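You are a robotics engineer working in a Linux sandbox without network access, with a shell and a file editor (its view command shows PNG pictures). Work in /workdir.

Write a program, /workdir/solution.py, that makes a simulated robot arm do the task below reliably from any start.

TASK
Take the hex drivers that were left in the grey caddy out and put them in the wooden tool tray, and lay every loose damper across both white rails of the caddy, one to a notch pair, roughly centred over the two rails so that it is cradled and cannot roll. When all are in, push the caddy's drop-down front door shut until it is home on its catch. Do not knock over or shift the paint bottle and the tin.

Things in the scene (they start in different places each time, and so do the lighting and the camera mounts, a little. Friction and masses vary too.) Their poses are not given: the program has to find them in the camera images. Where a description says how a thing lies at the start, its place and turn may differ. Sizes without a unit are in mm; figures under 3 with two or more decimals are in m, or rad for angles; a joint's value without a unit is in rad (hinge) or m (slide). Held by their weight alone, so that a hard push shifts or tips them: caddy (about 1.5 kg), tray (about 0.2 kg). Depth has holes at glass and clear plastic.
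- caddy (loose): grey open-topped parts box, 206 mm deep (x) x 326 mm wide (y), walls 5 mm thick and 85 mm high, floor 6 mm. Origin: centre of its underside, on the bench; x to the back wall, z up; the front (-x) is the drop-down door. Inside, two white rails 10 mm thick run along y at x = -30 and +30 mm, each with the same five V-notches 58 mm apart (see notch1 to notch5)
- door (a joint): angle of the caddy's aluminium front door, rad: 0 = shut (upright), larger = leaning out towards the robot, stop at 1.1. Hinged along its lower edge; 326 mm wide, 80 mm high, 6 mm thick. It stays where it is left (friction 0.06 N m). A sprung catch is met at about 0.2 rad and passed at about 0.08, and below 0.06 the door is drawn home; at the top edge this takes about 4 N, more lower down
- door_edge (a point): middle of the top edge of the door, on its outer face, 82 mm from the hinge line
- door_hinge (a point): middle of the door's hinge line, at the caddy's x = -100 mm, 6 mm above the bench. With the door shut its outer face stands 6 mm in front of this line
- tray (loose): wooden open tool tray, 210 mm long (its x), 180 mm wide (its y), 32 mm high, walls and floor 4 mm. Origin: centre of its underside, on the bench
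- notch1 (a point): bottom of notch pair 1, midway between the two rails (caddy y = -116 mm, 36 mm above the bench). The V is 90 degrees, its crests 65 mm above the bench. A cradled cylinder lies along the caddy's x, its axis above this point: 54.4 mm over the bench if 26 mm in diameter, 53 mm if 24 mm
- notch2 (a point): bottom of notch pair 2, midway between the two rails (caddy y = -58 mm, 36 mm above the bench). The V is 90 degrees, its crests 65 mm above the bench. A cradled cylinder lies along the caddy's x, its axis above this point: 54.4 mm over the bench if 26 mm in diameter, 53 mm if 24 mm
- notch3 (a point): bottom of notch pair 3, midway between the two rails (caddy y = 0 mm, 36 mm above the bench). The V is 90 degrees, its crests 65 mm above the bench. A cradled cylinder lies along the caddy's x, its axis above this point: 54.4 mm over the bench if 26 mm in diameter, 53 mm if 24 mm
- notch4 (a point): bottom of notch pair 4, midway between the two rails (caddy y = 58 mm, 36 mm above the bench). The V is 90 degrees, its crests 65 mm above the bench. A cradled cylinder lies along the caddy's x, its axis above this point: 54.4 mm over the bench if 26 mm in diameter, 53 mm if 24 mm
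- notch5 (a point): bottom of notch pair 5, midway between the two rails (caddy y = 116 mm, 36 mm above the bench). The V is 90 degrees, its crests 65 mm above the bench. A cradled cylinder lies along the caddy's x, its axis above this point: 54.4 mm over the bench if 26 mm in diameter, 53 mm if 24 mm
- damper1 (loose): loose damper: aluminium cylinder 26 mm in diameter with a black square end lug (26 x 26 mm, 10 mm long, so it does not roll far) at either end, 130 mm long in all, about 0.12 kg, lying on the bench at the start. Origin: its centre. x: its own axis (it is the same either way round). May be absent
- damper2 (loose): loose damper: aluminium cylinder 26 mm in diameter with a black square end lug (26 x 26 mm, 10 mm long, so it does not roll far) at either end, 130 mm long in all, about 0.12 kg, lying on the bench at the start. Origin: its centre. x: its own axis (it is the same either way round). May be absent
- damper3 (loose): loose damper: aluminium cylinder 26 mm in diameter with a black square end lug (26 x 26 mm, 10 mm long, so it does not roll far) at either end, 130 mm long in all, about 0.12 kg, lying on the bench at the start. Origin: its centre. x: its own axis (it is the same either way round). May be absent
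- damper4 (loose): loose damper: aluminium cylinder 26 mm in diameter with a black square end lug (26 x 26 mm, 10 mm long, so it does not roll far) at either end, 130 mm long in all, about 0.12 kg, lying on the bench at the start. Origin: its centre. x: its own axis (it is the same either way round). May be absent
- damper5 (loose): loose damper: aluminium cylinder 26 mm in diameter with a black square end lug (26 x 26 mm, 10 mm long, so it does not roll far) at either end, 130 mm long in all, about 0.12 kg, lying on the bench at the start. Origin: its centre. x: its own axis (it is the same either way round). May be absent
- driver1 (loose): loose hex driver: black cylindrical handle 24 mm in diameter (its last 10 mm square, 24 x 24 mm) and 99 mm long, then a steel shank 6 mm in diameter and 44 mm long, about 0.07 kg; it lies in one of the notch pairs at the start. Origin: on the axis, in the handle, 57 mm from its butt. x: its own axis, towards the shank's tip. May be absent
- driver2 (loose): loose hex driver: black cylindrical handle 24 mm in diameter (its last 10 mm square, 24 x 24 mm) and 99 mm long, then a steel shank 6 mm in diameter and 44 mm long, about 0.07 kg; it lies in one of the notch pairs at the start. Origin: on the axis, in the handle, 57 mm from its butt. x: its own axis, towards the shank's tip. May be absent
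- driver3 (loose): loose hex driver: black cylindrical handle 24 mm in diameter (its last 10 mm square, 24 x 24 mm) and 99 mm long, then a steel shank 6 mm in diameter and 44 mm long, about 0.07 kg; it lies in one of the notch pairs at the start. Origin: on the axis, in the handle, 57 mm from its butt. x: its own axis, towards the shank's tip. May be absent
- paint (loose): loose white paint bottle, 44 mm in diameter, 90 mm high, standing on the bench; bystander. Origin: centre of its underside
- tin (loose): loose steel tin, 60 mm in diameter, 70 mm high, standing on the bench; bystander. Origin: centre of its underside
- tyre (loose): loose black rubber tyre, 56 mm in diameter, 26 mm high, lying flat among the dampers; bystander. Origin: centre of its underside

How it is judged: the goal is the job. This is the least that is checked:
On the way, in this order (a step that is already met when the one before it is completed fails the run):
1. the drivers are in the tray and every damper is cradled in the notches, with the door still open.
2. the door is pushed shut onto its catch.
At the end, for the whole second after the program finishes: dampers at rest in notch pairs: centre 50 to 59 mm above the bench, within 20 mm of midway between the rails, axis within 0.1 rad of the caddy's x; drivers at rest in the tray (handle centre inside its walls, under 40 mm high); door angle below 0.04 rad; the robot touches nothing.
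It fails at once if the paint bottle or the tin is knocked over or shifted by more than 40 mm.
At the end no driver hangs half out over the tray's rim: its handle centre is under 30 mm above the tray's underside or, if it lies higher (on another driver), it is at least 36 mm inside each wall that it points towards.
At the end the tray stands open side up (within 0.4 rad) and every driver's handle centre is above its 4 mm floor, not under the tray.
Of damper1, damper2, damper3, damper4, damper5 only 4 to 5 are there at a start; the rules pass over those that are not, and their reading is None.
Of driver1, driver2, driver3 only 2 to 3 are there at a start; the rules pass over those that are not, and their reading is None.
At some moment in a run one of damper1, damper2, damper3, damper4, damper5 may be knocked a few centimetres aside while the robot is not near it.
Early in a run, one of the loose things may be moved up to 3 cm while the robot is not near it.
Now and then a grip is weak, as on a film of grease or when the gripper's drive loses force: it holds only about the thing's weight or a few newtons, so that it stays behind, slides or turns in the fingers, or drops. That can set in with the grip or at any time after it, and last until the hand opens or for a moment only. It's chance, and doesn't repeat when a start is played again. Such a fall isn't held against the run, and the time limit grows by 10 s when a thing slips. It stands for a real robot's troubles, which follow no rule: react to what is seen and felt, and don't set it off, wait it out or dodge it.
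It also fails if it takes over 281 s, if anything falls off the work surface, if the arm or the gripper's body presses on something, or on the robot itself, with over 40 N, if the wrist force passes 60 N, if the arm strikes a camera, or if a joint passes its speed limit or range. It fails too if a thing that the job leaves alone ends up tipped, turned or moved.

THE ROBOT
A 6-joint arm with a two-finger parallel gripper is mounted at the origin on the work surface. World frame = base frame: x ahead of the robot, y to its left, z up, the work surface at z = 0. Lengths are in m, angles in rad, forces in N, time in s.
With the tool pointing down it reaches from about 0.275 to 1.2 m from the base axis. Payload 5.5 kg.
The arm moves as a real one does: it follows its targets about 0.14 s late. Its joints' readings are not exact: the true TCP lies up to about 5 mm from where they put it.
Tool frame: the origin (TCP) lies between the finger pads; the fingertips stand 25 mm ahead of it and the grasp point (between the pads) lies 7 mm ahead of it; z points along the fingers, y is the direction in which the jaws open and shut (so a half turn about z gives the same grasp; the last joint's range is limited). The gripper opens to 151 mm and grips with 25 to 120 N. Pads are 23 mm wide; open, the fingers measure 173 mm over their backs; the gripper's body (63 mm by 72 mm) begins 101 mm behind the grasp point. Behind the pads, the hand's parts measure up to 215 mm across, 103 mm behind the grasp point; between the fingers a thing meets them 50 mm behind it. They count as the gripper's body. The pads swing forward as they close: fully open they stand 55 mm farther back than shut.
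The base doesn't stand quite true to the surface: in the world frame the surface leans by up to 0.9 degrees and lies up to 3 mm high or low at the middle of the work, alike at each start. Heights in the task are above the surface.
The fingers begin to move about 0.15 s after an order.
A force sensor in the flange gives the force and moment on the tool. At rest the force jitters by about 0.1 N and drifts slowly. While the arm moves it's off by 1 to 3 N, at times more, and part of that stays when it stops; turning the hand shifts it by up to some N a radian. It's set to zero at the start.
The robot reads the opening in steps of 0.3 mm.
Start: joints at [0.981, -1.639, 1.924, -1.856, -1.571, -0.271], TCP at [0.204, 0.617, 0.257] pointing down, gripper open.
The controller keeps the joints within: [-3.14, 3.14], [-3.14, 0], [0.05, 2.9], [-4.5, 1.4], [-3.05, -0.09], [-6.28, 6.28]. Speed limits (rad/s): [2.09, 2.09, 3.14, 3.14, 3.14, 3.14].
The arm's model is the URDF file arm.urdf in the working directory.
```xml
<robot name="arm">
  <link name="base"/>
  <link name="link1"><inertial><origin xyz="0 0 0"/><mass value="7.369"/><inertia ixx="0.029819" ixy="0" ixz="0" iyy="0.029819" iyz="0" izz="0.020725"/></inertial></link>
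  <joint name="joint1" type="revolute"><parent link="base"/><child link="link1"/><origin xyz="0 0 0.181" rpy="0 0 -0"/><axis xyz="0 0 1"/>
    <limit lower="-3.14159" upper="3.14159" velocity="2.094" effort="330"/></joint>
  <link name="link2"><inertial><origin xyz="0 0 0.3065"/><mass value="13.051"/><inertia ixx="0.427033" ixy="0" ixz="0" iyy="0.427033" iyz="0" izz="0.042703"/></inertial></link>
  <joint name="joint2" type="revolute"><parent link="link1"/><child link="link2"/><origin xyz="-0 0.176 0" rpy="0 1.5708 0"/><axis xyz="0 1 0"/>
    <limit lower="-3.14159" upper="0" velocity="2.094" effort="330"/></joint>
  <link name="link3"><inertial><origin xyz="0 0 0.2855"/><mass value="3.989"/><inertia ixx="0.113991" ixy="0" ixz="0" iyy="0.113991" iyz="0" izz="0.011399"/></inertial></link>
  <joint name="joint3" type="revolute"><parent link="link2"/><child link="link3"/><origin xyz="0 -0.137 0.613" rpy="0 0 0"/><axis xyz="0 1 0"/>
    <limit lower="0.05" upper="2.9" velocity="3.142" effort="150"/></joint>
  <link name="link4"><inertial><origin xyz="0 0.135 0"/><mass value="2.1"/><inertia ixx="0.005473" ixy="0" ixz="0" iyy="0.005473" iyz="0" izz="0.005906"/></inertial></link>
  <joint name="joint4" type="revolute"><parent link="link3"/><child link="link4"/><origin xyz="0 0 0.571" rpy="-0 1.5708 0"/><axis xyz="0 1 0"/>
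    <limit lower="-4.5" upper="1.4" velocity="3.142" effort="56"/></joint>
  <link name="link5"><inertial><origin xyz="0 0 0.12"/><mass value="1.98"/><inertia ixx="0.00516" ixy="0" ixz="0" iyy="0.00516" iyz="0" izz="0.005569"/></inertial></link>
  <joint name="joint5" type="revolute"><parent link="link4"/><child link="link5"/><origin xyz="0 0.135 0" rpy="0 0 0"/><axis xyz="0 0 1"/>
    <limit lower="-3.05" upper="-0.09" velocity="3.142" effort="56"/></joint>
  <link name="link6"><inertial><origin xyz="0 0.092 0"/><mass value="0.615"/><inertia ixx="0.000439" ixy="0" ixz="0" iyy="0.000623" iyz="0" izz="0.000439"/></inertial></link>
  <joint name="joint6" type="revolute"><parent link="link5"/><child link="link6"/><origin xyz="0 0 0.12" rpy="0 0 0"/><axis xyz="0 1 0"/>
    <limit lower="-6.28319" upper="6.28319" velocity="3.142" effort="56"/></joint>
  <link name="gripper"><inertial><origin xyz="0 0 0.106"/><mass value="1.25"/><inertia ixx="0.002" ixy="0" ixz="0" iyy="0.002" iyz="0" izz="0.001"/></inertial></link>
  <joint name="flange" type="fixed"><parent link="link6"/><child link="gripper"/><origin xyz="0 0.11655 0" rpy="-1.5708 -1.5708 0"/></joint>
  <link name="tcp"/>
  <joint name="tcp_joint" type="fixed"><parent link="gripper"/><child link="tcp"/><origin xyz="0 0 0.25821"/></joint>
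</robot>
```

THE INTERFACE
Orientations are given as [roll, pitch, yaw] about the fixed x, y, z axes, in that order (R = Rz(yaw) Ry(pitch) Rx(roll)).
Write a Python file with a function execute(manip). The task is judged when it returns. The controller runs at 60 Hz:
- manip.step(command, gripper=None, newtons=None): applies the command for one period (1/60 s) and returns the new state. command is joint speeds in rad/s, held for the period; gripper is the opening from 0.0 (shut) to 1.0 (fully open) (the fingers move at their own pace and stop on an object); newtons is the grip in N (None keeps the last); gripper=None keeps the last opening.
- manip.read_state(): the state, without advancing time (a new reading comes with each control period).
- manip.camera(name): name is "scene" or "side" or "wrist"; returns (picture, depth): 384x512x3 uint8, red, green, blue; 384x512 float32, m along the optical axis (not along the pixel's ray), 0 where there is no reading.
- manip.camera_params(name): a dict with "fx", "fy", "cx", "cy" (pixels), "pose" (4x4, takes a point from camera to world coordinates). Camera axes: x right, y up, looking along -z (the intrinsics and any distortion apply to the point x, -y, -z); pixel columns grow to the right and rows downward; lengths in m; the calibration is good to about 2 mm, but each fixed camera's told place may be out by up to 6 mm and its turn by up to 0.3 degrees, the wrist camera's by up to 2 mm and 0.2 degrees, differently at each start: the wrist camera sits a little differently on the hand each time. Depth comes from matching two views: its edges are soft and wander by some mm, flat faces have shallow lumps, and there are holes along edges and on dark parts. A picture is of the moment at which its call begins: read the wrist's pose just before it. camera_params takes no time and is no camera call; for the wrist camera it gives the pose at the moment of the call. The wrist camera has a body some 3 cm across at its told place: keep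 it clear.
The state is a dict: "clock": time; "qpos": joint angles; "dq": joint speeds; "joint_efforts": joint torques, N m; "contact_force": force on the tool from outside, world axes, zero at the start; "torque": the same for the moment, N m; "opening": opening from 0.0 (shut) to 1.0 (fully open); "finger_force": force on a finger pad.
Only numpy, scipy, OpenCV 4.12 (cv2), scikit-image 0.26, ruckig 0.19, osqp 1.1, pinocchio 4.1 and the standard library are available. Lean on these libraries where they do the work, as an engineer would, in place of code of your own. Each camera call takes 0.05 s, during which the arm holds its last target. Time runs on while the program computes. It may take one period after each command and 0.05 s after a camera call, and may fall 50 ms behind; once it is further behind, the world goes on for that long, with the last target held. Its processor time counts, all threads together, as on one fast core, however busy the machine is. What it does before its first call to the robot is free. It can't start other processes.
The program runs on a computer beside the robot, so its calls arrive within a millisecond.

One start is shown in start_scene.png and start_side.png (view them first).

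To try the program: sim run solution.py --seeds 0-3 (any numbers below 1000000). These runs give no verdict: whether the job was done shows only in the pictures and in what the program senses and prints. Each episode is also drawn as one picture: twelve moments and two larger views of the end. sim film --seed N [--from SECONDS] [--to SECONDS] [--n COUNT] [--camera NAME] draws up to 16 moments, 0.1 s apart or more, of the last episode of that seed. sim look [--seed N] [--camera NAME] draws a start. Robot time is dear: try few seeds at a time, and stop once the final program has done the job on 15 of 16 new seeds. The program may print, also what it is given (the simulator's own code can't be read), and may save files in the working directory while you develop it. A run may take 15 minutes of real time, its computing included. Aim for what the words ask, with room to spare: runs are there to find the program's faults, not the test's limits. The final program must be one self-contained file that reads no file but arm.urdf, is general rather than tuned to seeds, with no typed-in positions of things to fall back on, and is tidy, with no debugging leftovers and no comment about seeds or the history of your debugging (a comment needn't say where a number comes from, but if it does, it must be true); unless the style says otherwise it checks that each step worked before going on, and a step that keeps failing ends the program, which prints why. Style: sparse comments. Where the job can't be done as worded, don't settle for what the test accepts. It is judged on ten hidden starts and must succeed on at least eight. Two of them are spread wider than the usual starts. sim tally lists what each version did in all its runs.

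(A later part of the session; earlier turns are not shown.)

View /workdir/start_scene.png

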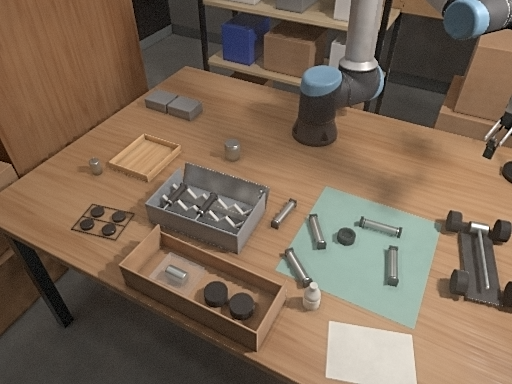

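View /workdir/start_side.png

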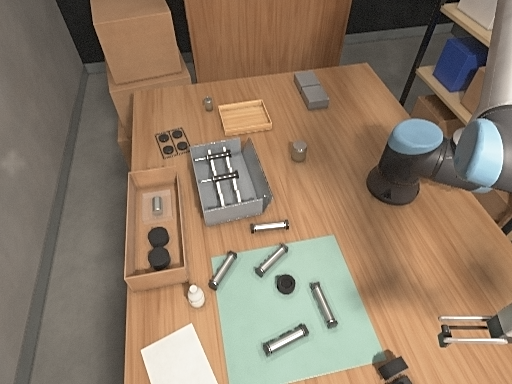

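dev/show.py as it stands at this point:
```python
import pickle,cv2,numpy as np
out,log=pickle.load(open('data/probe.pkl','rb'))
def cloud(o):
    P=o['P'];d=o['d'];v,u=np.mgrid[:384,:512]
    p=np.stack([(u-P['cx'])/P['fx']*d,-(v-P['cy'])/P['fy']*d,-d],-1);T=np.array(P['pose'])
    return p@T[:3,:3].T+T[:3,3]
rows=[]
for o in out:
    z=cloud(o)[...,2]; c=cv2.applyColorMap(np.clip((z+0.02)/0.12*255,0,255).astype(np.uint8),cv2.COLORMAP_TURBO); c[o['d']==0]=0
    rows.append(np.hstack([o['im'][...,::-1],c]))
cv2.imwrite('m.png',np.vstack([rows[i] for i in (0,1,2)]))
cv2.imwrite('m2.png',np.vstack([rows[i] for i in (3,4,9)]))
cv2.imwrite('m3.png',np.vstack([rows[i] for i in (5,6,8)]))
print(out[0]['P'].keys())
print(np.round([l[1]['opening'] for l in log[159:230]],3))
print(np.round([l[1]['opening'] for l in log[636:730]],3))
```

```bash
cd /workdir; cat > solution.py <<'E'
"""Hex drivers from the caddy into the tray, dampers into the caddy's notches, door shut.

All geometry is in a frame levelled on the bench. A tool pose is
[x, y, z, yaw, pitch, roll]; with pitch = roll = 0 the fingers point straight down.
"""
from collections import Counter
from dataclasses import dataclass
from itertools import product

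import cv2
import numpy as np
import pinocchio as pin
import ruckig
from scipy import ndimage
from scipy.optimize import least_squares
from scipy.spatial import cKDTree
from scipy.spatial.transform import Rotation

DT = 1 / 60
TIME_BUDGET = 268.0
UP = np.array([0.0, 0.0, 1.0])
REACH = (0.29, 1.12)

MAX_GAP = 0.151
GRIP_FORCE = 60.0
PAD_HALF = 0.0115
LINK_LENGTH = 0.08
CARRY_Z = 0.138

RADIUS = {"damper": 0.013, "driver": 0.012}
HALF_LENGTH = {"damper": 0.065, "driver": 0.0495}
AT_LEAST = {"damper": 4, "driver": 2}
SHANK = 0.044
NOTCHES = 0.058 * np.arange(-2, 3)
SEAT_Z = 0.0544

CELL = 0.004
MAP_ORIGIN = np.array([-0.1, -0.9])
MAP_SHAPE = (330, 450)


class Failure(Exception):
    pass


def unit(v):
    return v / np.linalg.norm(v)


def heading(v):
    return np.arctan2(v[1], v[0])


def turn(yaw):
    return Rotation.from_euler("z", yaw).as_matrix()


def attitude(pose):
    return Rotation.from_euler("xyz", [np.pi + pose[5], pose[4], pose[3]]).as_matrix()


def shifted(pose, offset):
    return np.r_[pose[:3] + offset, pose[3:]]


def thinned(points, count):
    return points[:: max(1, len(points) // count)]


def box_distance(points, centre, half):
    q = np.abs(points - centre) - half
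    return np.linalg.norm(np.maximum(q, 0), axis=-1) + np.minimum(q.max(axis=-1), 0)


def box_points(centre, half):
    axes = [np.linspace(c - h, c + h, int(2 * h / 0.005) + 2) for c, h in zip(centre, half)]
    return np.stack(np.meshgrid(*axes), -1).reshape(-1, 3)


def longest_run(values, gap):
    values = np.sort(values)
    runs = np.split(values, np.flatnonzero(np.diff(values) > gap) + 1)
    run = max(runs, key=len)
    return run[0], run[-1]


def reachable(point):
    return REACH[0] < np.hypot(point[0], point[1]) < REACH[1]


# ---------------------------------------------------------------- hand and arm

def tip_offset(gap):
    """How far the fingertips stand ahead of the TCP; the pads swing on parallel links."""
    return 0.025 - LINK_LENGTH + np.sqrt(LINK_LENGTH**2 - (gap / 2) ** 2)


def hand_clearance(pose, gap, points):
    """Least distance from the points to the hand, or to the room it sweeps on its way in."""
    local = (points - pose[:3]) @ attitude(pose)
    tip = tip_offset(gap)
    parts = [(PAD_HALF, gap / 2 + 0.011, tip), (0.013, gap / 2 + 0.018, tip - 0.038),
             (0.022, gap / 2 + 0.032, tip - 0.056), (0.036, 0.036, -0.094)]
    return min(box_distance(local, [0, 0, front - 1], [hx, hy, 1]).min(initial=1.0)
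               for hx, hy, front in parts)


def lowest_tip(pose, gap):
    down = attitude(pose)[2]
    return (pose[2] + down[2] * tip_offset(gap)
            - abs(down[0]) * PAD_HALF - abs(down[1]) * (gap / 2 + 0.011))


class Arm:
    def __init__(self, manip):
        self.model = pin.buildModelFromUrdf("arm.urdf")
        self.data = self.model.createData()
        self.tcp = self.model.getFrameId("tcp")
        self.manip = manip
        self.state = manip.read_state()
        self.target = np.array(self.state["qpos"], float)
        self.bench = pin.SE3.Identity()
        self.gap_order = MAX_GAP
        self.last_held = None
        self.pose = self.pose_of(self.target, self.target[0] - self.target[5])

    @property
    def gap(self):
        return self.state["opening"] * MAX_GAP

    @property
    def holding(self):
        return self.gap_order == 0 and self.gap > 0.012

    @property
    def force(self):
        return np.array(self.state["contact_force"])

    def placement(self, q):
        pin.framesForwardKinematics(self.model, self.data, q)
        return self.data.oMf[self.tcp]

    def pose_of(self, q, near_yaw):
        tool = self.bench.actInv(self.placement(q))
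        roll, pitch, yaw = pin.rpy.matrixToRpy(tool.rotation @ np.diag([1.0, -1.0, -1.0]))
        yaw += 2 * np.pi * np.round((near_yaw - yaw) / (2 * np.pi))
        return np.r_[tool.translation, yaw, pitch, roll]

    def level_on(self, bench):
        self.bench = bench
        self.pose = self.pose_of(self.target, self.pose[3])

    def solve(self, pose, q):
        goal = self.bench * pin.SE3(attitude(pose), pose[:3])
        for _ in range(10):
            now = self.placement(q)
            error = np.r_[goal.translation - now.translation, pin.log3(goal.rotation @ now.rotation.T)]
            if np.abs(error).max() < 1e-5:
                if np.all((q > self.model.lowerPositionLimit + 0.03) & (q < self.model.upperPositionLimit - 0.03)):
                    return q
                break
            jacobian = pin.computeFrameJacobian(self.model, self.data, q, self.tcp, pin.LOCAL_WORLD_ALIGNED)
            q = q + np.linalg.solve(jacobian, error)
        raise Failure(f"the arm cannot reach {pose[:3].round(3)}")

    def nearest_yaw(self, yaw, period=np.pi):
        options = yaw + period * np.arange(-4, 5)
        options = options[np.abs(options) < 4.6]
        return options[np.abs(options - self.pose[3]).argmin()]

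    def step(self, q):
        self.state = self.manip.step((q - self.target) / DT, gripper=self.gap_order / MAX_GAP, newtons=GRIP_FORCE)
        self.target = q
        if self.holding:
            self.last_held = self.bench.actInv(self.placement(np.array(self.state["qpos"])).translation)

    def settle(self):
        for _ in range(45):
            self.step(self.target)
            if np.abs(self.state["qpos"] - self.target).max() < 3e-4:
                return

    def set_gap(self, gap):
        self.gap_order = gap
        seen = []
        while len(seen) < 150:
            self.step(self.target)
            seen.append(self.gap)
            if abs(self.gap - gap) < 0.001 or (len(seen) > 18 and np.ptp(seen[-7:]) < 0.0004):
                return

    def follow(self, poses, speed, guard):
        """Run through the poses; on a force change over guard, stop there and return False."""
        knots = np.vstack([self.pose, poses])
        legs = np.diff(knots, axis=0)
        lengths = np.maximum(np.linalg.norm(legs[:, :3], axis=1), 0.25 * np.linalg.norm(legs[:, 3:], axis=1))
        stations = np.r_[0, np.cumsum(lengths + 1e-9)]
        limits = ruckig.InputParameter(1)
        limits.target_position = [stations[-1]]
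        limits.max_acceleration, limits.max_jerk = [1.2], [8.0]
        while True:
            limits.max_velocity = [speed]
            profile = ruckig.Trajectory(1)
            ruckig.Ruckig(1).calculate(limits, profile)
            along = [profile.at_time(t)[0][0] for t in np.arange(DT, profile.duration + DT, DT)]
            path = [self.target]
            for pose in np.transpose([np.interp(along, stations, column) for column in knots.T]):
                path.append(self.solve(pose, path[-1]))
            if np.all(np.abs(np.diff(path, axis=0)) / DT < 0.7 * self.model.velocityLimit):
                break
            speed *= 0.7
        self.step(self.target)
        rest = self.force
        for i, q in enumerate(path):
            self.step(q)
            if np.linalg.norm(self.force - rest) > guard:
                # The target leads the arm, so take it back to where the arm was.
                for back in path[max(0, i - 11):i][::-2]:
                    self.step(back)
                self.pose = self.pose_of(self.target, self.pose[3])
                self.settle()
                return False
        self.pose = knots[-1]
        return True

    def move(self, pose, speed=0.45, guard=20.0):
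        return self.follow([pose], speed, guard)

    def creep(self, pose, guard=6.0):
        self.settle()
        arrived = self.move(pose, 0.025, guard)
        self.settle()
        return arrived

    def rise(self, height=CARRY_Z, speed=0.25):
        """Back out along the fingers to the given height."""
        if self.pose[2] < height - 1e-3:
            fingers = attitude(self.pose)[:, 2]
            self.move(shifted(self.pose, fingers * (height - self.pose[2]) / fingers[2]), speed, 30.0)

    def travel(self, pose, speed=0.45):
        for lift in (0.0, 0.06):
            self.rise(CARRY_Z + lift)
            start, goal = self.pose, shifted(pose, lift * UP)
            route = start + np.linspace(0, 1, 21)[1:, None] * (goal - start)
            radius = np.hypot(route[:, 0], route[:, 1])
            route[:, :2] *= (np.clip(radius, *REACH) / radius)[:, None]
            if self.follow(route, speed, 20.0):
                return
        raise Failure("the arm keeps meeting something on its way")


# ---------------------------------------------------------------- views

def back_project(depth, params, camera):
    row, col = np.indices(depth.shape)
    rays = np.stack([(col - params["cx"]) / params["fx"], (params["cy"] - row) / params["fy"],
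                     -np.ones(depth.shape)], -1)
    return (rays * depth[..., None]) @ camera[:3, :3].T + camera[:3, 3]


def fit_bench(points):
    points = thinned(points[(np.abs(points[:, 2]) < 0.025) & (np.hypot(*points[:, :2].T) < REACH[1])], 5000)
    terms = np.c_[points[:, :2], np.ones(len(points))]
    a, b, c = least_squares(lambda k: terms @ k - points[:, 2], np.zeros(3), loss="cauchy", f_scale=0.003).x
    return np.array([a, b, c])


def bench_frame(plane):
    return pin.SE3(pin.exp3(np.cross(UP, unit(np.r_[-plane[:2], 1]))), plane[2] * UP)


class View:
    def __init__(self, manip, name, bench):
        self.params = manip.camera_params(name)
        picture, self.depth = manip.camera(name)
        self.camera = bench.inverse().homogeneous @ np.array(self.params["pose"])
        valid = self.depth > 0
        weight = cv2.GaussianBlur(valid.astype(np.float32), (0, 0), 1.5)
        smooth = back_project(cv2.GaussianBlur(self.depth, (0, 0), 1.5) / np.maximum(weight, 1e-3),
                              self.params, self.camera)
        normals = np.cross(np.gradient(smooth, axis=0), np.gradient(smooth, axis=1))[valid]
        self.points = back_project(self.depth, self.params, self.camera)[valid]
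        self.smooth = smooth[valid]
        self.normals = normals / (np.linalg.norm(normals, axis=1, keepdims=True) + 1e-15)
        sight = self.camera[:3, 3] - self.points
        self.facing = (self.normals * sight).sum(1) / np.linalg.norm(sight, axis=1)
        self.pixel = self.depth[valid] / self.params["fx"]
        self.grey = picture.mean(axis=2)[valid]
        self.low = self.points[:, 2] < 0.105
        # Pixels on soft depth edges hang in mid-air along the line of sight.
        self.solid = self.points[self.low & (self.facing > 0.25)]

    def depth_beyond(self, points):
        """How far behind each point the camera sees; NaN outside the picture."""
        x, y, z = ((points - self.camera[:3, 3]) @ self.camera[:3, :3]).T
        col = np.round(self.params["cx"] - self.params["fx"] * x / z).astype(int)
        row = np.round(self.params["cy"] + self.params["fy"] * y / z).astype(int)
        inside = (row > 2) & (row < self.depth.shape[0] - 3) & (col > 2) & (col < self.depth.shape[1] - 3)
        beyond = np.full(len(points), np.nan)
        for i in np.flatnonzero(inside):
            patch = self.depth[row[i] - 2:row[i] + 3, col[i] - 2:col[i] + 3]
            beyond[i] = np.median(patch[patch > 0]) + z[i] if patch.any() else 0.0
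        return beyond


def height_map(points):
    cells = np.floor((points[:, :2] - MAP_ORIGIN) / CELL).astype(int)
    keep = np.all((cells >= 0) & (cells < MAP_SHAPE), axis=1) & (points[:, 2] > -0.02) & (points[:, 2] < 0.115)
    heights = np.full(MAP_SHAPE, -1.0, np.float32)
    np.maximum.at(heights, tuple(cells[keep].T), points[keep, 2].astype(np.float32))
    heights = np.where(heights > -1, heights, ndimage.maximum_filter(heights, 3))
    return np.where(heights > -1, heights, np.nan)


def cell_centres():
    return MAP_ORIGIN + (np.moveaxis(np.indices(MAP_SHAPE), 0, -1) + 0.5) * CELL


def stencil(half_cells, yaw):
    i, j = (np.indices((2 * half_cells + 1,) * 2) - half_cells) * CELL
    return i * np.cos(yaw) + j * np.sin(yaw), j * np.cos(yaw) - i * np.sin(yaw)


def mean_under(image, mask):
    return cv2.filter2D(image.astype(np.float32), -1, (mask / mask.sum()).astype(np.float32),
                        borderType=cv2.BORDER_CONSTANT)


# ---------------------------------------------------------------- caddy and tray

class Container:
    """An open box with pose [x, y, z, yaw], fitted to depth points."""

    def __init__(self):
        self.pose = None

    def local(self, points, pose=None):
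        pose = self.pose if pose is None else pose
        return (points - pose[:3]) @ turn(pose[3])

    def world(self, points):
        return np.asarray(points) @ turn(self.pose[3]).T + self.pose[:3]

    def covers(self, point, margin=0.0):
        return bool(np.all(np.abs(self.local(point)[:2]) < self.HALF + margin))

    def distance(self, local):
        return np.min([box_distance(local, *box) for box in self.BOXES] + [local[:, 2]], axis=0)

    def shell(self):
        return self.world(np.vstack([box_points(*box) for box in self.BOXES[1:]]))

    def match(self, heights, yaws, allowed):
        best = (-np.inf, None)
        rows, cols = ndimage.find_objects(ndimage.maximum_filter(allowed, 105).astype(int))[0]
        heights, allowed, centres = heights[rows, cols], allowed[rows, cols], cell_centres()[rows, cols]
        for yaw in yaws:
            score = sum(mean_under((heights > low) & (heights < high), mask)
                        for low, high, mask in self.bands(*stencil(52, yaw)))
            score[~allowed] = -np.inf
            cell = np.unravel_index(score.argmax(), score.shape)
            if score[cell] > best[0]:
                best = (score[cell], np.r_[centres[cell], 0.0, yaw])
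        return best

    def refine(self, points, start):
        """Returns the share of the raised points that the fitted pose explains, and that pose."""
        raised = points[:, 2] > 0.014
        sample = np.vstack([thinned(points[raised], 1200), thinned(points[~raised], 400)])
        pose = start
        for scale in (0.004, 0.0015):
            pose = least_squares(
                lambda p: np.r_[self.distance(self.local(sample, p)), (p - start) * [0.3, 0.3, 0.3, 0.03]],
                pose, loss="cauchy", f_scale=scale, x_scale=[1, 1, 1, 6], max_nfev=10, ftol=1e-4).x
        misses = np.abs(self.distance(self.local(thinned(points[raised], 3000), pose)))
        return np.mean(misses < 0.003), pose

    def track(self, points):
        """Refit to a close view, allowing for a shift of a few centimetres."""
        nearby = np.linalg.norm(cell_centres() - self.pose[:2], axis=-1) < 0.045
        points = points[np.all(np.abs(self.local(points)[:, :2]) < self.HALF + 0.04, axis=1)]
        if np.sum(points[:, 2] > 0.014) < 200:
            return
        share, pose = self.refine(points, self.pose)
        _, guess = self.match(height_map(points), self.pose[3] + np.linspace(-0.24, 0.24, 7), nearby)
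        if np.linalg.norm((guess - pose) * [1, 1, 0, 0.1]) > 0.008:
            other_share, other = self.refine(points, guess)
            if other_share > 1.15 * share:
                pose = other
        self.pose = pose


class Caddy(Container):
    HALF = np.array([0.103, 0.163])
    FLOOR = 0.006
    HINGE = np.array([-0.1, 0.0, 0.006])
    DOOR = ([-0.003, 0, 0.042], [0.003, 0.163, 0.04])
    BOXES = [([0, 0, 0.003], [0.103, 0.163, 0.003]),
             ([0.1005, 0, 0.0425], [0.0025, 0.163, 0.0425]),
             ([0.0015, 0.1605, 0.0425], [0.1015, 0.0025, 0.0425]),
             ([0.0015, -0.1605, 0.0425], [0.1015, 0.0025, 0.0425])]

    def __init__(self):
        super().__init__()
        self.door = 0.9

    @staticmethod
    def bands(x, y):
        ax, ay = np.abs(x), np.abs(y)
        walls = ((np.abs(x - 0.1) < 0.006) & (ay < 0.163)) | ((np.abs(ay - 0.16) < 0.006) & (ax < 0.1))
        rails = (np.abs(ax - 0.03) < 0.006) & (ay < 0.145)
        floor = ((ax < 0.016) | (np.abs(ax - 0.065) < 0.02)) & (ay < 0.145)
        return (0.062, 0.1, walls), (0.028, 0.074, rails), (-0.02, 0.02, floor)

    @staticmethod
    def rail_top(y):
        return 0.036 + np.abs((y + 0.029) % 0.058 - 0.029)

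    @staticmethod
    def swing(angle):
        return Rotation.from_euler("y", -angle).as_matrix()

    def door_distance(self, local, angle):
        return box_distance((local - self.HINGE) @ self.swing(angle), *self.DOOR)

    def door_edge(self, angle):
        return self.HINGE + self.swing(angle) @ [-0.006, 0, 0.082]

    def distance(self, local):
        x, y, z = local.T
        rails = np.max([np.abs(np.abs(x) - 0.03) - 0.005, (z - self.rail_top(y)) * np.sqrt(0.5),
                        np.abs(y) - 0.145], axis=0)
        return np.min([super().distance(local), rails, self.door_distance(local, self.door)], axis=0)

    def shell(self):
        x, y = np.reshape(np.meshgrid([-0.035, -0.03, -0.025, 0.025, 0.03, 0.035],
                                      np.linspace(-0.145, 0.145, 101)), (2, -1))
        door = box_points(*self.DOOR) @ self.swing(self.door).T + self.HINGE
        return np.vstack([super().shell(), self.world(np.c_[x, y, self.rail_top(y)]), self.world(door)])

    def measure_door(self, points):
        local = self.local(points)
        offset = local - self.HINGE
        local = thinned(local[(np.abs(np.hypot(offset[:, 0], offset[:, 2]) - 0.062) < 0.018)
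                              & (np.abs(local[:, 1]) < 0.14) & (local[:, 0] < -0.09) & (local[:, 2] > 0.02)], 1000)
        angles = np.arange(-0.05, 1.16, 0.005)
        support = [np.exp(-(self.door_distance(local, a) / 0.002) ** 2).sum() for a in angles]
        if max(support) < 80:
            return False
        self.door = angles[np.argmax(support)]
        return True

    def cradles(self, rod):
        x, y, z = self.local(rod.centre)
        return (abs(x) < 0.013 and np.abs(y - NOTCHES).min() < 0.006 and abs(z - SEAT_Z) < 0.0045
                and abs(rod.axis @ turn(self.pose[3])[:, 0]) > np.cos(0.08))


class Tray(Container):
    HALF = np.array([0.105, 0.09])
    FLOOR = 0.004
    BOXES = ([([0, 0, 0.002], [0.105, 0.09, 0.002])]
             + [([s * 0.103, 0, 0.016], [0.002, 0.09, 0.016]) for s in (-1, 1)]
             + [([0, s * 0.088, 0.016], [0.105, 0.002, 0.016]) for s in (-1, 1)])

    @staticmethod
    def bands(x, y):
        out = np.maximum(np.abs(x) - 0.103, np.abs(y) - 0.088)
        rim = np.abs(out) < 0.005
        return (0.012, 0.045, rim), (0.017, 0.045, rim), (-0.02, 0.012, out < -0.014)

    def holds(self, rod):
        ends = self.local(rod.spine()[[0, -1]])
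        return bool(np.all(np.abs(ends[:, :2]) < self.HALF - 0.001) and self.local(rod.centre)[2] < 0.024)


# ---------------------------------------------------------------- dampers and drivers

@dataclass(eq=False)
class Rod:
    """A damper, or a driver's handle with its axis towards the shank; kind None if only glimpsed."""
    kind: str | None
    centre: np.ndarray
    axis: np.ndarray
    tries: int = 0

    def spine(self):
        half = HALF_LENGTH.get(self.kind, 0.03)
        return self.centre + np.outer(np.linspace(-half, half + SHANK * (self.kind == "driver"), 30), self.axis)

    def distance(self, points):
        ends = self.spine()[[0, -1]]
        along = np.clip((points - self.centre) @ self.axis, *((ends - self.centre) @ self.axis))
        return np.linalg.norm(points - self.centre - np.multiply.outer(along, self.axis), axis=-1)

    def frame(self):
        side = unit(np.cross(UP, self.axis))
        return np.column_stack([self.axis, side, np.cross(self.axis, side)])

    def shell(self):
        arc, half = np.linspace(0, np.pi, 9), HALF_LENGTH[self.kind]
        ring = RADIUS[self.kind] * np.c_[np.zeros(9), np.cos(arc), np.sin(arc)]
        body = (np.linspace(-half, half, 27)[:, None, None] * [1, 0, 0] + ring).reshape(-1, 3)
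        return np.vstack([self.centre + body @ self.frame().T, self.spine()])


def fit_cylinder(points, rod, radius):
    frame = rod.frame()
    local = (points - rod.centre) @ frame

    def misses(k):
        return np.hypot(local[:, 1] - k[0] - k[1] * local[:, 0], local[:, 2] - k[2] - k[3] * local[:, 0]) - radius

    k = least_squares(misses, np.zeros(4), loss="soft_l1", f_scale=0.001, x_scale=[1, 20, 1, 20], max_nfev=15).x
    return Rod(None, rod.centre + frame @ [0, k[0], k[2]], unit(frame @ [1, k[1], k[3]]))


def measure_rod(view, rod, half):
    """Turn a stretch of voted axis into a damper, a driver, a glimpse, or None."""
    near = np.flatnonzero(view.low & (np.linalg.norm(view.points - rod.centre, axis=1) < 0.17))
    points = view.points[near]
    t, side, up = ((points - rod.centre) @ rod.frame()).T
    skin = (np.abs(t) < half) & (np.abs(np.hypot(side, up) - 0.0125) < 0.004) & (view.facing[near] > 0.6)
    if skin.sum() < 100:
        return None
    bend = np.polyfit(side[skin], view.normals[near][skin] @ rod.frame()[:, 1], 1)[0]
    if not 1 / 0.024 < bend < 1 / 0.007:
        return None
    rod = fit_cylinder(points[skin], rod, 0.0125)
    t, side, up = ((points - rod.centre) @ rod.frame()).T
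    crest = (np.abs(side) < 0.006) & (up > 0.006) & (up < 0.02)
    if crest.sum() < 50:
        return None
    first, last = longest_run(t[crest], 0.007)
    if last - first > 0.142:
        # It touches something of its own height: go by the round stretch.
        first, last = max(first, -half - 0.004), min(last, half + 0.004)
        first = max(first, last - 0.13) if last - first > 0.142 else first
    length = last - first
    rod.centre = rod.centre + rod.axis * (first + last) / 2
    t = t - (first + last) / 2
    outside = rod.centre + np.outer([-length / 2 - 0.008, length / 2 + 0.008], rod.axis) + 0.012 * UP
    beyond = view.depth_beyond(outside)
    if np.isnan(beyond).any() or beyond.min() < -0.1:
        return rod
    on_shank = (np.abs(np.abs(t) - length / 2 - 0.024) < 0.015) & (np.abs(side) < 0.006) & (np.abs(up - 0.002) < 0.006)
    ahead, behind = np.sum(on_shank & (t > 0)), np.sum(on_shank & (t < 0))
    if length > 0.116:
        rod.kind = "damper"
    elif length > 0.086 and max(ahead, behind) > 10 and beyond.min() > -0.015:
        rod.kind = "driver"
        rod.axis = rod.axis * (1 if ahead > behind else -1)
    elif length < 0.086 and beyond.min() > -0.015:
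        return None
    return rod


def find_rods(view):
    """Points on a rod, moved inward along their normals by its radius, pile up on its axis."""
    use = view.low & (view.smooth[:, 2] > 0.013) & (view.facing > 0.5)
    votes = view.smooth[use] - 0.0115 * view.normals[use]
    if len(votes) < 50:
        return []
    count = cKDTree(votes).query_ball_point(votes, 0.003, return_length=True)
    votes = votes[count * view.pixel[use] ** 2 / (np.pi * 0.003**2) > 1.6]
    votes = votes[np.unique(np.round(votes / 0.002), axis=0, return_index=True)[1]]
    rng, rods = np.random.default_rng(0), []
    for _ in range(24):
        if len(votes) < 30:
            break
        best = np.zeros(0, int)
        for a in votes[rng.integers(len(votes), size=25)]:
            near = np.flatnonzero(np.linalg.norm(votes - a, axis=1) < 0.11)
            offsets = votes[near] - a
            spans = np.linalg.norm(offsets, axis=1)
            partners = np.flatnonzero((spans > 0.025) & (spans < 0.08))
            if len(partners):
                partners = rng.choice(partners, 8)
                along = offsets @ (offsets[partners] / spans[partners, None]).T
                inside = spans[:, None] ** 2 - along**2 < 0.003**2
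                best = max(best, near[inside[:, inside.sum(0).argmax()]], key=len)
        if len(best) < 25:
            break
        centre = votes[best].mean(0)
        axis = np.linalg.svd(votes[best] - centre, full_matrices=False)[2][0]
        t = (votes - centre) @ axis
        off_axis = np.linalg.norm(votes - centre - np.outer(t, axis), axis=1)
        first, last = longest_run(t[(off_axis < 0.004) & (np.abs(t) < 0.16)], 0.025)
        spent = (off_axis < 0.008) & (t >= first) & (t <= last)
        spent[best] = True
        votes = votes[~spent]
        if last - first > 0.04 and abs(axis[2]) < 0.85:
            rod = measure_rod(view, Rod(None, centre + axis * (first + last) / 2, axis), (last - first) / 2)
            if rod and all(other.distance(rod.centre) > 0.015 for other in rods):
                rods.append(rod)
    return rods


def glimpse_rods(heights):
    """Bars of a rod's size lying on the bench, in the fixed cameras' rough height map."""
    level = np.clip(np.nan_to_num(heights, nan=0.005), 0, 0.024)
    tall = ndimage.maximum_filter(heights > 0.042, 3)
    yaws, scores = np.arange(0, np.pi, np.pi / 18), []
    for yaw in yaws:
        x, y = stencil(16, yaw)
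        body = [(np.abs(x - middle) < 0.017) & (np.abs(y) < 0.009) for middle in (-0.032, 0, 0.032)]
        flanks = [(np.abs(x) < 0.045) & (np.abs(y - middle) < 0.006) for middle in (-0.028, 0.028)]
        score = (np.min([mean_under(level, part) for part in body], axis=0)
                 - np.min([mean_under(level, part) for part in flanks], axis=0))
        scores.append(np.where(mean_under(tall, np.any(body, axis=0)) < 0.05, score, 0))
    score, yaw = np.max(scores, axis=0), yaws[np.argmax(scores, axis=0)]
    peaks = (score > 0.011) & (score == ndimage.maximum_filter(score, 11))
    order = np.argsort(-score[peaks])
    return [Rod(None, np.r_[xy, 0.013], turn(a)[:, 0]) for xy, a in zip(cell_centres()[peaks][order], yaw[peaks][order])]


@dataclass
class Hold:
    """A rod in the fingers: its centre in the tool frame, and its slope from tool x to tool z."""
    kind: str
    centre: np.ndarray
    slope: float
    shank_side: int

    def tool_pose(self, centre, yaw):
        pose = np.r_[centre, yaw, np.clip(-self.slope, -0.6, 0.6), 0.0]
        return shifted(pose, -attitude(pose) @ self.centre)

    def rod(self, pose):
        tool = attitude(pose)
        axis = self.shank_side * tool @ [np.cos(self.slope), 0, np.sin(self.slope)]
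        return Rod(self.kind, pose[:3] + tool @ self.centre, axis)


def measure_hold(view, pose, hold):
    """Fit the half of the held rod that the wrist camera sees; None if it is not there."""
    x, y, z = ((view.points[view.facing > 0.3] - pose[:3]) @ attitude(pose)).T
    radius = RADIUS[hold.kind]
    keep = (x > 0.016) & (np.hypot(x, z - 0.014) < 0.115) & (np.abs(y) < 0.006) & (z > -0.06)
    keep &= view.points[view.facing > 0.3, 2] > pose[2] - 0.08
    x, z, crown = x[keep], z[keep], np.sqrt(radius**2 - y[keep] ** 2)
    close = np.hypot(x, z - 0.014) < 0.045
    slopes, depths = np.reshape(np.meshgrid(np.arange(-1.0, 1.0, 0.02), np.arange(0.004, 0.03, 0.001)), (2, -1, 1))
    sample = thinned(np.flatnonzero(close), 300)
    support = np.exp(-((x[sample] * np.sin(slopes) - (z[sample] - depths) * np.cos(slopes) - crown[sample])
                       / 0.0015) ** 2).sum(1)
    if support.max() < 50:
        return None
    slope, depth = slopes[support.argmax(), 0], depths[support.argmax(), 0]
    crest = np.abs(x * np.sin(slope) - (z - depth) * np.cos(slope) - crown - 0.001) < 0.0055
    end = longest_run((x * np.cos(slope) + (z - depth) * np.sin(slope))[crest], 0.006)[1]
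    along = end - HALF_LENGTH[hold.kind]
    return Hold(hold.kind, np.array([along * np.cos(slope), 0, depth + along * np.sin(slope)]), slope, hold.shank_side)


# ---------------------------------------------------------------- the job

class Job:
    def __init__(self, manip):
        self.manip = manip
        self.arm = Arm(manip)
        self.caddy, self.tray = Caddy(), Tray()
        self.rods, self.dismissed = [], []
        self.expected = dict(AT_LEAST)
        self.setbacks = Counter()
        self.heights = self.view = self.fall = None

    def setback(self, what, limit=6):
        print(f"{self.arm.state['clock']:.0f} s: {what}")
        self.setbacks[what] += 1
        if self.setbacks[what] >= limit:
            raise Failure(f"{what}, {limit} times")

    def done(self, rod):
        return (rod.kind == "damper" and self.caddy.cradles(rod)) or (rod.kind == "driver" and self.tray.holds(rod))

    def count_done(self, kind):
        return sum(rod.kind == kind and self.done(rod) for rod in self.rods)

    # ---- looking

    def scan_bench(self):
        clouds = [View(self.manip, name, pin.SE3.Identity()).smooth for name in ("scene", "side")]
        planes = [fit_bench(cloud) for cloud in clouds]
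        frames = [bench_frame(plane) for plane in planes]
        self.heights = height_map(np.vstack([(cloud - frame.translation) @ frame.rotation
                                             for cloud, frame in zip(clouds, frames)]))
        return bench_frame(np.mean(planes, axis=0))

    def find_containers(self):
        self.arm.level_on(self.scan_bench())
        centres = cell_centres()
        allowed = np.abs(np.linalg.norm(centres, axis=-1) - np.mean(REACH)) < np.ptp(REACH) / 2
        score, self.caddy.pose = self.caddy.match(self.heights, np.arange(-1.2, 1.21, 0.06), allowed)
        if score < 1.4:
            raise Failure("the caddy is not to be seen")
        allowed &= np.linalg.norm(centres - self.caddy.pose[:2], axis=-1) > 0.19
        score, self.tray.pose = self.tray.match(self.heights, np.arange(-np.pi / 2, np.pi / 2, 0.07), allowed)
        if score < 1.3:
            raise Failure("the tray is not to be seen")

    def note_glimpses(self, glimpses):
        for rod in glimpses:
            if reachable(rod.centre) and all(other.distance(rod.centre) > 0.03 for other in self.rods + self.dismissed):
                self.rods.append(rod)

    def glimpse_bench(self):
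        self.note_glimpses(rod for rod in glimpse_rods(self.heights)
                           if not self.tray.covers(rod.centre, 0.012) and not self.caddy.covers(rod.centre))

    def snapshot(self):
        self.arm.settle()
        self.view = View(self.manip, "wrist", self.arm.bench)

    def look(self, point, yaw, height):
        """Look down on a point with an empty hand and bring the list of rods up to date."""
        self.arm.travel(np.r_[point[:2] - 0.03 * turn(yaw)[:2, 0], height, yaw, 0, 0])
        self.snapshot()
        seen = find_rods(self.view)
        whole = [rod for rod in seen if rod.kind]
        for old in list(self.rods):
            same = [rod for rod in whole if rod.distance(old.centre) < (0.015 if old.kind else 0.025)]
            for rod in same:
                rod.tries = old.tries
            beyond = self.view.depth_beyond(old.centre + np.outer(np.linspace(-0.04, 0.04, 5), old.axis) + 0.012 * UP)
            if same or (old.kind and np.sum(beyond > 0.008) >= 2):
                self.rods.remove(old)
        self.rods += whole
        self.note_glimpses(rod for rod in seen if not rod.kind)
        return whole

    def bare_points(self):
        points = self.view.solid
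        for rod in self.rods:
            if rod.kind:
                points = points[rod.distance(points) > 0.019]
        return points

    def look_at(self, box):
        for _ in range(3):
            before = box.pose
            self.look(box.pose, self.arm.nearest_yaw(box.pose[3]), 0.32)
            points = self.bare_points()
            if box is self.caddy:
                box.measure_door(points)
            box.track(points)
            if np.linalg.norm(box.pose[:2] - before[:2]) < 0.018:
                return

    def confirm_tray(self):
        """The fixed cameras can mistake the tray's length for its width."""
        self.look(self.tray.pose, self.arm.nearest_yaw(self.tray.pose[3]), 0.38)
        nearby = np.linalg.norm(cell_centres() - self.tray.pose[:2], axis=-1) < 0.07
        score, self.tray.pose = self.tray.match(height_map(self.view.points), np.arange(-np.pi / 2, np.pi / 2, 0.06), nearby)
        if score < 1.3:
            raise Failure("the tray is not where the fixed cameras saw it")
        self.tray.track(self.view.solid)

    def inspect(self, rod):
        """A close look from straight above; returns the rod as it lies now, or None."""
        for height in (0.24, 0.33):
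            seen = self.look(rod.centre, self.arm.nearest_yaw(heading(rod.axis)), height + max(0, rod.centre[2] - 0.03))
            seen = [other for other in seen if np.linalg.norm(other.centre - rod.centre) < 0.07
                    and (rod.kind is None or (other.kind == rod.kind and not self.done(other)))]
            if seen or rod not in self.rods:
                break
        if rod in self.rods:
            self.rods.remove(rod)
            if rod.kind is None:
                self.dismissed.append(rod)
        return min(seen, key=lambda other: np.linalg.norm(other.centre - rod.centre), default=None)

    def obstacles(self, around, but=None):
        cloud = self.view.solid[self.view.solid[:, 2] > 0.014]
        cloud = cloud[np.linalg.norm(cloud[:, :2] - around[:2], axis=1) < 0.2]
        for box in (self.caddy, self.tray):
            cloud = cloud[box.distance(box.local(cloud)) > 0.005]
        for rod in self.rods:
            if rod.kind:
                cloud = cloud[rod.distance(cloud) > 0.021]
        points = np.vstack([cloud, self.caddy.shell(), self.tray.shell()]
                           + [rod.shell() for rod in self.rods if rod.kind and rod is not but])
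        points = points[np.linalg.norm(points[:, :2] - around[:2], axis=1) < 0.2]
        return points[np.unique(np.round(points / 0.003), axis=0, return_index=True)[1]]

    def floor_at(self, point):
        for box in (self.caddy, self.tray):
            if box.covers(point):
                return box.pose[2] + box.FLOOR
        points = self.view.solid
        bench = (np.abs(points[:, 2]) < 0.009) & (np.linalg.norm(points[:, :2] - point[:2], axis=1) < 0.1)
        return np.median(points[bench, 2]) if bench.any() else 0.0

    # ---- picking up

    def plan_grasp(self, rod, points, floor):
        """The best pose and opening for a grip across the rod, or None if the hand has no room."""
        yaw = self.arm.nearest_yaw(heading(rod.axis))
        forward = rod.axis * np.sign(rod.axis @ turn(yaw)[:, 0])
        slope = -np.arcsin(forward[2])
        width = 2 * RADIUS[rod.kind]
        balance = rod.centre + rod.axis * (0.007 if rod.kind == "driver" else 0.0)
        points = points[np.linalg.norm(points[:, :2] - rod.centre[:2], axis=1) < 0.13]
        options = []
        for along, roll, spare, depth, pitch in product(
                (0, 0.005, -0.005, 0.01, -0.01, 0.02, -0.02, 0.03, -0.03, 0.04, -0.04),
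                (0, 0.13, -0.13, 0.26, -0.26, 0.45, -0.45), (0.022, 0.015, 0.009), (0.013, 0.009, 0.005),
                {np.clip(slope, -0.6, 0.6), np.clip(slope, -0.25, 0.25)}):
            cost = (0.1 * abs(along) + 0.008 * abs(roll) + 0.1 * (0.022 - spare) + 0.25 * (0.013 - depth)
                    + 0.005 * abs(pitch - slope))
            options.append((cost, along, roll, width + spare, depth, pitch))
        best, best_score = None, -np.inf
        for cost, along, roll, gap, depth, pitch in sorted(options):
            if 0.006 - cost <= best_score:
                break
            pose = np.r_[balance + along * forward, yaw, pitch, roll]
            pose = shifted(pose, attitude(pose)[:, 2] * (depth - tip_offset(width)))
            if min(lowest_tip(pose, gap), lowest_tip(pose, width)) < floor + 0.0025:
                continue
            room = hand_clearance(pose, gap, points)
            if room > 0.0015 and min(room, 0.006) - cost > best_score:
                best, best_score = (pose, gap), min(room, 0.006) - cost
        return best

    def reach_in(self, pose, gap, slow):
        """Go in along the fingers, the last stretch by feel; returns how far short the hand stopped."""
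        fingers = attitude(pose)[:, 2]
        self.arm.gap_order = gap
        self.arm.travel(shifted(pose, fingers * max(CARRY_Z - pose[2], slow) / fingers[2]))
        if abs(self.arm.gap - gap) > 0.002 and not self.arm.holding:
            self.arm.set_gap(gap)
        if self.arm.move(shifted(pose, -slow * fingers), 0.15, 10.0):
            self.arm.creep(pose)
        return np.linalg.norm(self.arm.pose[:3] - pose[:3])

    def pick(self, rod, pose, gap):
        if self.reach_in(pose, gap, 0.022) > 0.005:
            self.setback("the fingers met something on their way to a " + rod.kind)
            return None
        self.arm.set_gap(0.0)
        if not 0.018 < self.arm.gap < 0.038:
            self.arm.set_gap(gap)
            self.setback("the fingers did not close on the " + rod.kind)
            return None
        self.rods.remove(rod)
        self.expected[rod.kind] = max(self.expected[rod.kind], self.count_done(rod.kind) + 1)
        tool = attitude(self.arm.pose)
        hold = Hold(rod.kind, (rod.centre - self.arm.pose[:3]) @ tool, 0.0, int(np.sign(rod.axis @ tool[:, 0])))
        self.arm.rise()
        self.arm.travel(np.r_[self.arm.pose[:4], 0, 0])
        return self.check_hold(hold)

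    def check_hold(self, hold):
        """The rod as it now sits in the fingers, or None once it has left them."""
        if self.arm.holding:
            self.snapshot()
            seen = measure_hold(self.view, self.arm.pose, hold)
            if self.arm.holding:
                return seen or Hold(hold.kind, np.array([0, 0, 0.03]), np.pi / 2, hold.shank_side)
        self.setback(f"a {hold.kind} slipped out of the fingers", 8)
        self.find_fallen()
        return None

    def find_fallen(self):
        self.fall = self.arm.last_held
        self.arm.gap_order = 0.05
        self.look(self.fall, self.arm.pose[3], 0.32)
        for box in (self.caddy, self.tray):
            if box.covers(self.fall, 0.05):
                self.look_at(box)

    def shove(self, rod, points, floor):
        """Push a rod that cannot be gripped lengthwise towards free room, with the fingers shut."""
        options = []
        for sign, lean, aside in product((1, -1), (0, 0.2, -0.2, 0.4, -0.4), (0, 0.006, -0.006)):
            way = unit(rod.axis * [sign, sign, 0])
            tail = rod.spine()[0 if sign > 0 else -1]
            yaw = self.arm.nearest_yaw(heading(way) + np.pi / 2)
            start = np.r_[tail - 0.019 * way + aside * np.cross(UP, way), yaw, lean, 0]
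            start = shifted(start, -tip_offset(0) * attitude(start)[:, 2])
            start[2] += max(floor + 0.004, tail[2] - 0.009) - lowest_tip(start, 0)
            for stroke in (0.07, 0.045, 0.025):
                moved = Rod(rod.kind, rod.centre + (stroke - 0.008) * way, rod.axis)
                ahead = points[(points - rod.centre) @ way > HALF_LENGTH[rod.kind] - 0.005]
                room = min(hand_clearance(shifted(start, s * way), 0, points) for s in np.linspace(0, stroke, 4))
                if room > 0.001 and moved.distance(ahead).min(initial=1) > 0.011:
                    freed = self.plan_grasp(moved, points, floor) is not None if lean == aside == 0 else False
                    open_room = np.mean([hand_clearance(np.r_[p + 0.015 * UP, heading(way), 0, 0], 0.035, points)
                                         for p in moved.spine()[5:25:6]])
                    options.append((min(room, 0.004) + 0.2 * min(open_room, 0.005) + 0.05 * stroke + 0.003 * freed
                                    - 0.1 * abs(aside), start, shifted(start, stroke * way)))
                    break
        if options:
            _, start, end = max(options, key=lambda option: option[0])
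            if self.reach_in(start, 0.0, 0.03) < 0.005:
                self.arm.move(end, 0.04, 8.0)
                self.arm.move(shifted(self.arm.pose, 0.004 * unit(start[:3] - end[:3])), 0.04)
            self.arm.rise()

    # ---- putting down

    def release(self, hold, pose, slow):
        """Lower the rod to the pose and let go; False if something is in its way."""
        short = self.reach_in(pose, 0.0, slow)
        if not self.arm.holding:
            self.arm.rise()
            return self.check_hold(hold) is None
        if short > 0.012:
            self.arm.rise()
            return False
        self.rods.append(hold.rod(self.arm.pose))
        self.arm.set_gap(2 * RADIUS[hold.kind] + 0.011)
        self.arm.rise()
        self.arm.gap_order = 0.05
        return True

    def gate(self, point):
        """The place just outside the caddy's side wall nearest to a point, in line with the rails' middle."""
        return self.caddy.world([0, np.copysign(0.215, self.caddy.local(point)[1]), 0])

    def carry(self, point, yaw):
        if self.arm.holding:
            self.arm.travel(np.r_[point[:2], CARRY_Z, yaw, 0, 0], 0.3)

    def notch_poses(self, hold, yaw, side):
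        """Poses that seat the damper in a free notch, the farthest from the given side first."""
        points = self.obstacles(self.caddy.pose)
        taken = [rod for rod in self.rods if rod.kind]
        for y in -side * NOTCHES[::-1]:
            for x, lift in product((0, 0.003, -0.003, 0.006, -0.006), (0.001, 0.005)):
                pose = hold.tool_pose(self.caddy.world([x, y, SEAT_Z + lift]), yaw)
                spine = hold.rod(pose).spine()
                if (all(rod.distance(spine).min() > 0.03 for rod in taken)
                        and hand_clearance(pose, 0.037, points) > 0.003):
                    yield pose
                    break

    def lane_poses(self, hold, yaw, side):
        """Poses that lay the driver along the tray, the farthest free lane first."""
        points = self.obstacles(self.tray.pose)
        others = np.vstack([rod.shell() for rod in self.rods if rod.kind] + [self.tray.shell()])
        towards_shank = hold.shank_side * np.sign(np.cos(yaw - self.tray.pose[3]))
        for lift in (0.0, 0.005):
            for y in side * np.r_[np.linspace(-0.048, 0.048, 9), 0.056, -0.056]:
                centre = self.tray.world([-towards_shank * SHANK / 2, y, Tray.FLOOR + 0.0135 + lift])
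                pose = hold.tool_pose(centre, yaw)
                pose[2] += max(0, self.tray.pose[2] + Tray.FLOOR + 0.002 - lowest_tip(pose, 0.035))
                if hold.rod(pose).distance(others).min() > 0.015 and hand_clearance(pose, 0.035, points) > 0.003:
                    yield pose

    def deliver(self, hold):
        box, poses = (self.caddy, self.notch_poses) if hold.kind == "damper" else (self.tray, self.lane_poses)
        side = np.copysign(1, box.local(self.arm.pose[:3])[1])
        yaw = self.arm.nearest_yaw(box.pose[3])
        pose = next(poses(hold, yaw, side), None) if abs(hold.slope) < 0.45 else None
        if pose is not None:
            if self.caddy.covers(self.arm.pose[:3]) != (box is self.caddy):
                outside = self.arm.pose[:3] if box is self.caddy else pose[:3]
                self.carry(self.gate(outside), self.arm.nearest_yaw(self.caddy.pose[3]))
            yaw = self.arm.nearest_yaw(box.pose[3])
            pose = next(poses(hold, yaw, side), pose)
            self.carry(pose, yaw)
            hold = self.check_hold(hold)
            if hold is None:
                return
            box.track(self.bare_points())
            pose = next(poses(hold, yaw + np.arcsin(np.sin(box.pose[3] - yaw)) * np.sign(np.cos(box.pose[3] - yaw)), side), None)
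            if pose is not None and abs(hold.slope) < 0.45 and self.release(hold, pose, 0.014):
                self.look_at(box)
                return
        self.setback(f"a {hold.kind} could not be put in as it was held")
        self.set_aside(hold)

    def set_aside(self, hold):
        """Lay the rod on the nearest free part of the bench, to grip it afresh."""
        self.scan_bench()
        free = ndimage.median_filter(np.nan_to_num(self.heights, nan=1.0), 3) < 0.012
        centres = cell_centres()
        room = np.minimum(ndimage.distance_transform_edt(free) * CELL, 0.105)
        radius = np.linalg.norm(centres, axis=-1)
        score = room - 0.03 * np.linalg.norm(centres - self.arm.pose[:2], axis=-1)
        score[(radius < REACH[0] + 0.17) | (radius > REACH[1] - 0.2)] = -np.inf
        spot = np.r_[centres[np.unravel_index(score.argmax(), score.shape)], 0.0]
        if self.caddy.covers(self.arm.pose[:3]):
            self.carry(self.gate(spot), self.arm.pose[3])
        self.carry(spot, self.arm.pose[3])
        hold = self.check_hold(hold)
        if hold is None:
            return
        floor = self.floor_at(spot)
        pose = hold.tool_pose(spot, self.arm.pose[3])
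        pose[2] += floor + max(0.013 - hold.rod(pose).spine()[:, 2].min(), 0.003 - lowest_tip(pose, 0.04))
        self.reach_in(pose, 0.0, 0.03)
        self.arm.set_gap(0.045)
        self.arm.rise()
        self.find_fallen()

    # ---- the whole

    def next_rod(self):
        def order(rod):
            goal = self.tray if rod.kind == "driver" else self.caddy
            return (rod.kind != "driver" and not self.caddy.covers(rod.centre), rod.tries, rod.kind is None,
                    rod.kind != "driver", np.linalg.norm(rod.centre[:2] - goal.pose[:2]))
        return min((rod for rod in self.rods if not self.done(rod)), key=order, default=None)

    def fetch(self, rod):
        rod = self.inspect(rod)
        if rod is None:
            return
        for box in (self.caddy, self.tray):
            if box.covers(rod.centre, 0.03):
                box.track(self.bare_points())
        if self.done(rod):
            return
        rod.tries += 1
        points, floor = self.obstacles(rod.centre, rod), self.floor_at(rod.centre)
        grasp = self.plan_grasp(rod, points, floor)
        if grasp is None:
            self.setback(f"no room for the fingers round a {rod.kind}", 10)
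            if rod.tries > 1:
                self.shove(rod, points, floor)
            return
        hold = self.pick(rod, *grasp)
        if hold is not None:
            self.deliver(hold)

    def missing(self):
        return [kind for kind, count in self.expected.items() if self.count_done(kind) < count]

    def search(self):
        """Look all round the last fall until something turns up."""
        centre = self.caddy.pose[:3] if self.fall is None else self.fall
        ring = [centre + reach * turn(angle)[:, 0] for reach in (0.13, 0.3) for angle in np.arange(6) * np.pi / 3]
        for point in filter(reachable, [self.tray.pose[:3], centre] + ring):
            self.look(point, self.arm.pose[3], 0.32)
            if self.next_rod() or not self.missing():
                return
        raise Failure(f"a {self.missing()[0]} is missing and nowhere to be seen")

    def put_away(self):
        checked = False
        while True:
            if self.arm.state["clock"] > TIME_BUDGET - 15:
                raise Failure("out of time")
            rod = self.next_rod()
            if rod is not None:
                self.fetch(rod)
                checked = False
            elif not checked:
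                self.look_at(self.tray)
                self.scan_bench()
                self.glimpse_bench()
                self.look_at(self.caddy)
                checked = True
            elif self.missing():
                self.search()
            else:
                return

    def look_at_door(self):
        yaw = self.arm.nearest_yaw(self.caddy.pose[3] + np.pi, 2 * np.pi)
        self.look(self.caddy.world([-0.085, 0, 0]), yaw, 0.26)
        points = self.bare_points()
        self.caddy.measure_door(points)
        self.caddy.track(points)
        if not self.caddy.measure_door(points):
            raise Failure("the door is not to be seen")

    def push_door(self, extra):
        """Lead the door's top edge round its arc with the side of the shut fingers."""
        caddy, yaw = self.caddy, self.arm.pose[3]

        def touching(angle, y, ahead):
            # The fingers rise faster than the edge, so that friction helps to lift the door.
            overlap = np.interp(angle, [0.3, 1.1], [0.011, 0.028])
            return np.r_[caddy.world(caddy.door_edge(angle) + [ahead - PAD_HALF, y, tip_offset(0) - overlap]), yaw, 0, 0]

        points = self.obstacles(caddy.world(caddy.door_edge(caddy.door)))
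        points = points[caddy.door_distance(caddy.local(points), caddy.door) > 0.008]
        y = max((0, 0.03, -0.03, 0.06, -0.06, 0.09, -0.09),
                key=lambda y: min(hand_clearance(touching(caddy.door, y, -0.01), 0, points), 0.015) - 0.02 * abs(y))
        if self.reach_in(touching(caddy.door, y, -0.01), 0.0, 0.03) < 0.005:
            arc = [touching(angle, y, 0) for angle in np.linspace(caddy.door, 0.12, 25) if angle >= 0.12]
            if not arc or self.arm.follow(arc, 0.04, 12.0):
                self.arm.move(touching(0.02, y, extra), 0.012, 11.0)
                self.arm.settle()
        self.arm.move(shifted(self.arm.pose, -0.012 * turn(caddy.pose[3])[:, 0]), 0.08)
        self.arm.rise()

    def shut_door(self):
        self.look_at_door()
        for extra in (0.0, 0.002, 0.004, 0.005):
            self.push_door(extra)
            self.look_at_door()
            if self.caddy.door < 0.04:
                return
            self.setback("the door is not home")
        raise Failure("the door will not go home on its catch")

    def run(self):
        self.find_containers()
        self.glimpse_bench()
        self.arm.gap_order = 0.05
        self.confirm_tray()
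        self.look_at(self.caddy)
        self.put_away()
        self.shut_door()
        self.look_at(self.caddy)
        if self.next_rod() or self.missing():
            self.put_away()
        print(f"Done: {self.count_done('driver')} drivers in the tray, {self.count_done('damper')} dampers cradled, "
              f"door at {self.caddy.door:.2f} rad.")


def execute(manip):
    try:
        Job(manip).run()
    except Failure as reason:
        print(f"Stopped: {reason}.")
E
cat > dev/off.py <<'E'
import sys,pickle,time; sys.path.insert(0,'/workdir')
from solution import *
np.set_printoptions(precision=4,suppress=True)
class Fake:
    def __init__(s,o): s.o=o
    def camera_params(s,n): return s.o[n]['P']
    def camera(s,n): return s.o[n]['im'],s.o[n]['d']
    def read_state(s): return s.o['scene']['st']
def draw(view,rods,boxes=()):
    im=view.im[...,::-1].copy(); im=cv2.resize(im,None,fx=2,fy=2)
    def pr(p):
        x,y,z=((p-view.camera[:3,3])@view.camera[:3,:3]).T;P=view.params
        return np.c_[P['cx']-P['fx']*x/z,P['cy']+P['fy']*y/z]*2+0.5
    for b in boxes:
        s=b.shell(); l=b.local(s)
        for u in pr(s[(l[:,2]>(0.0315 if isinstance(b,Tray) else 0.084))|((abs(l[:,0])<0.036)&(abs(l[:,1])<0.15)&isinstance(b,Caddy))]).astype(int): cv2.circle(im,tuple(map(int,u)),1,(255,0,0),-1)
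    for r in rods:
        u=pr(r.spine()[[0,-1]]).astype(int); c={'damper':(0,255,0),'driver':(0,255,255),None:(0,0,255)}[r.kind]
        cv2.line(im,tuple(map(int,u[0])),tuple(map(int,u[1])),c,2)
    return im
def mk(o,bench):
    v=View(Fake({o['name']:o}),o['name'],bench); v.im=o['im']; return v
if __name__=='__main__':
    out,log=pickle.load(open('data/probe.pkl','rb'))
    j=Job(Fake(dict(scene=out[0],side=out[1])));t=time.time(); j.find_containers(); print(time.time()-t,j.caddy.pose,j.tray.pose); j.glimpse_bench(); print(time.time()-t,[r.centre for r in j.rods])
    ims=[draw(mk(out[1],j.arm.bench),j.rods,(j.caddy,j.tray))]
    for i in (3,4,5,6,9):
        t=time.time();j.view=v=mk(out[i],j.arm.bench);t1=time.time(); j.rods=find_rods(v);t2=time.time()
        if i in(5,6): j.caddy.measure_door(j.bare_points()); j.caddy.track(j.bare_points()); print(j.caddy.pose,j.caddy.door)
        if i==9: j.tray.track(j.bare_points()); print(j.tray.pose)
        print(i,t1-t,t2-t1,time.time()-t2)
        for r in j.rods: print('  ',r.kind,r.centre,r.axis,j.caddy.local(r.centre),j.floor_at(r.centre))
        ims.append(draw(v,j.rods,(j.caddy,j.tray)))
    cv2.imwrite('m.png',np.vstack([np.hstack(ims[k:k+2]) for k in (0,2,4)]))
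E
OMP_NUM_THREADS=1 python dev/off.py
```

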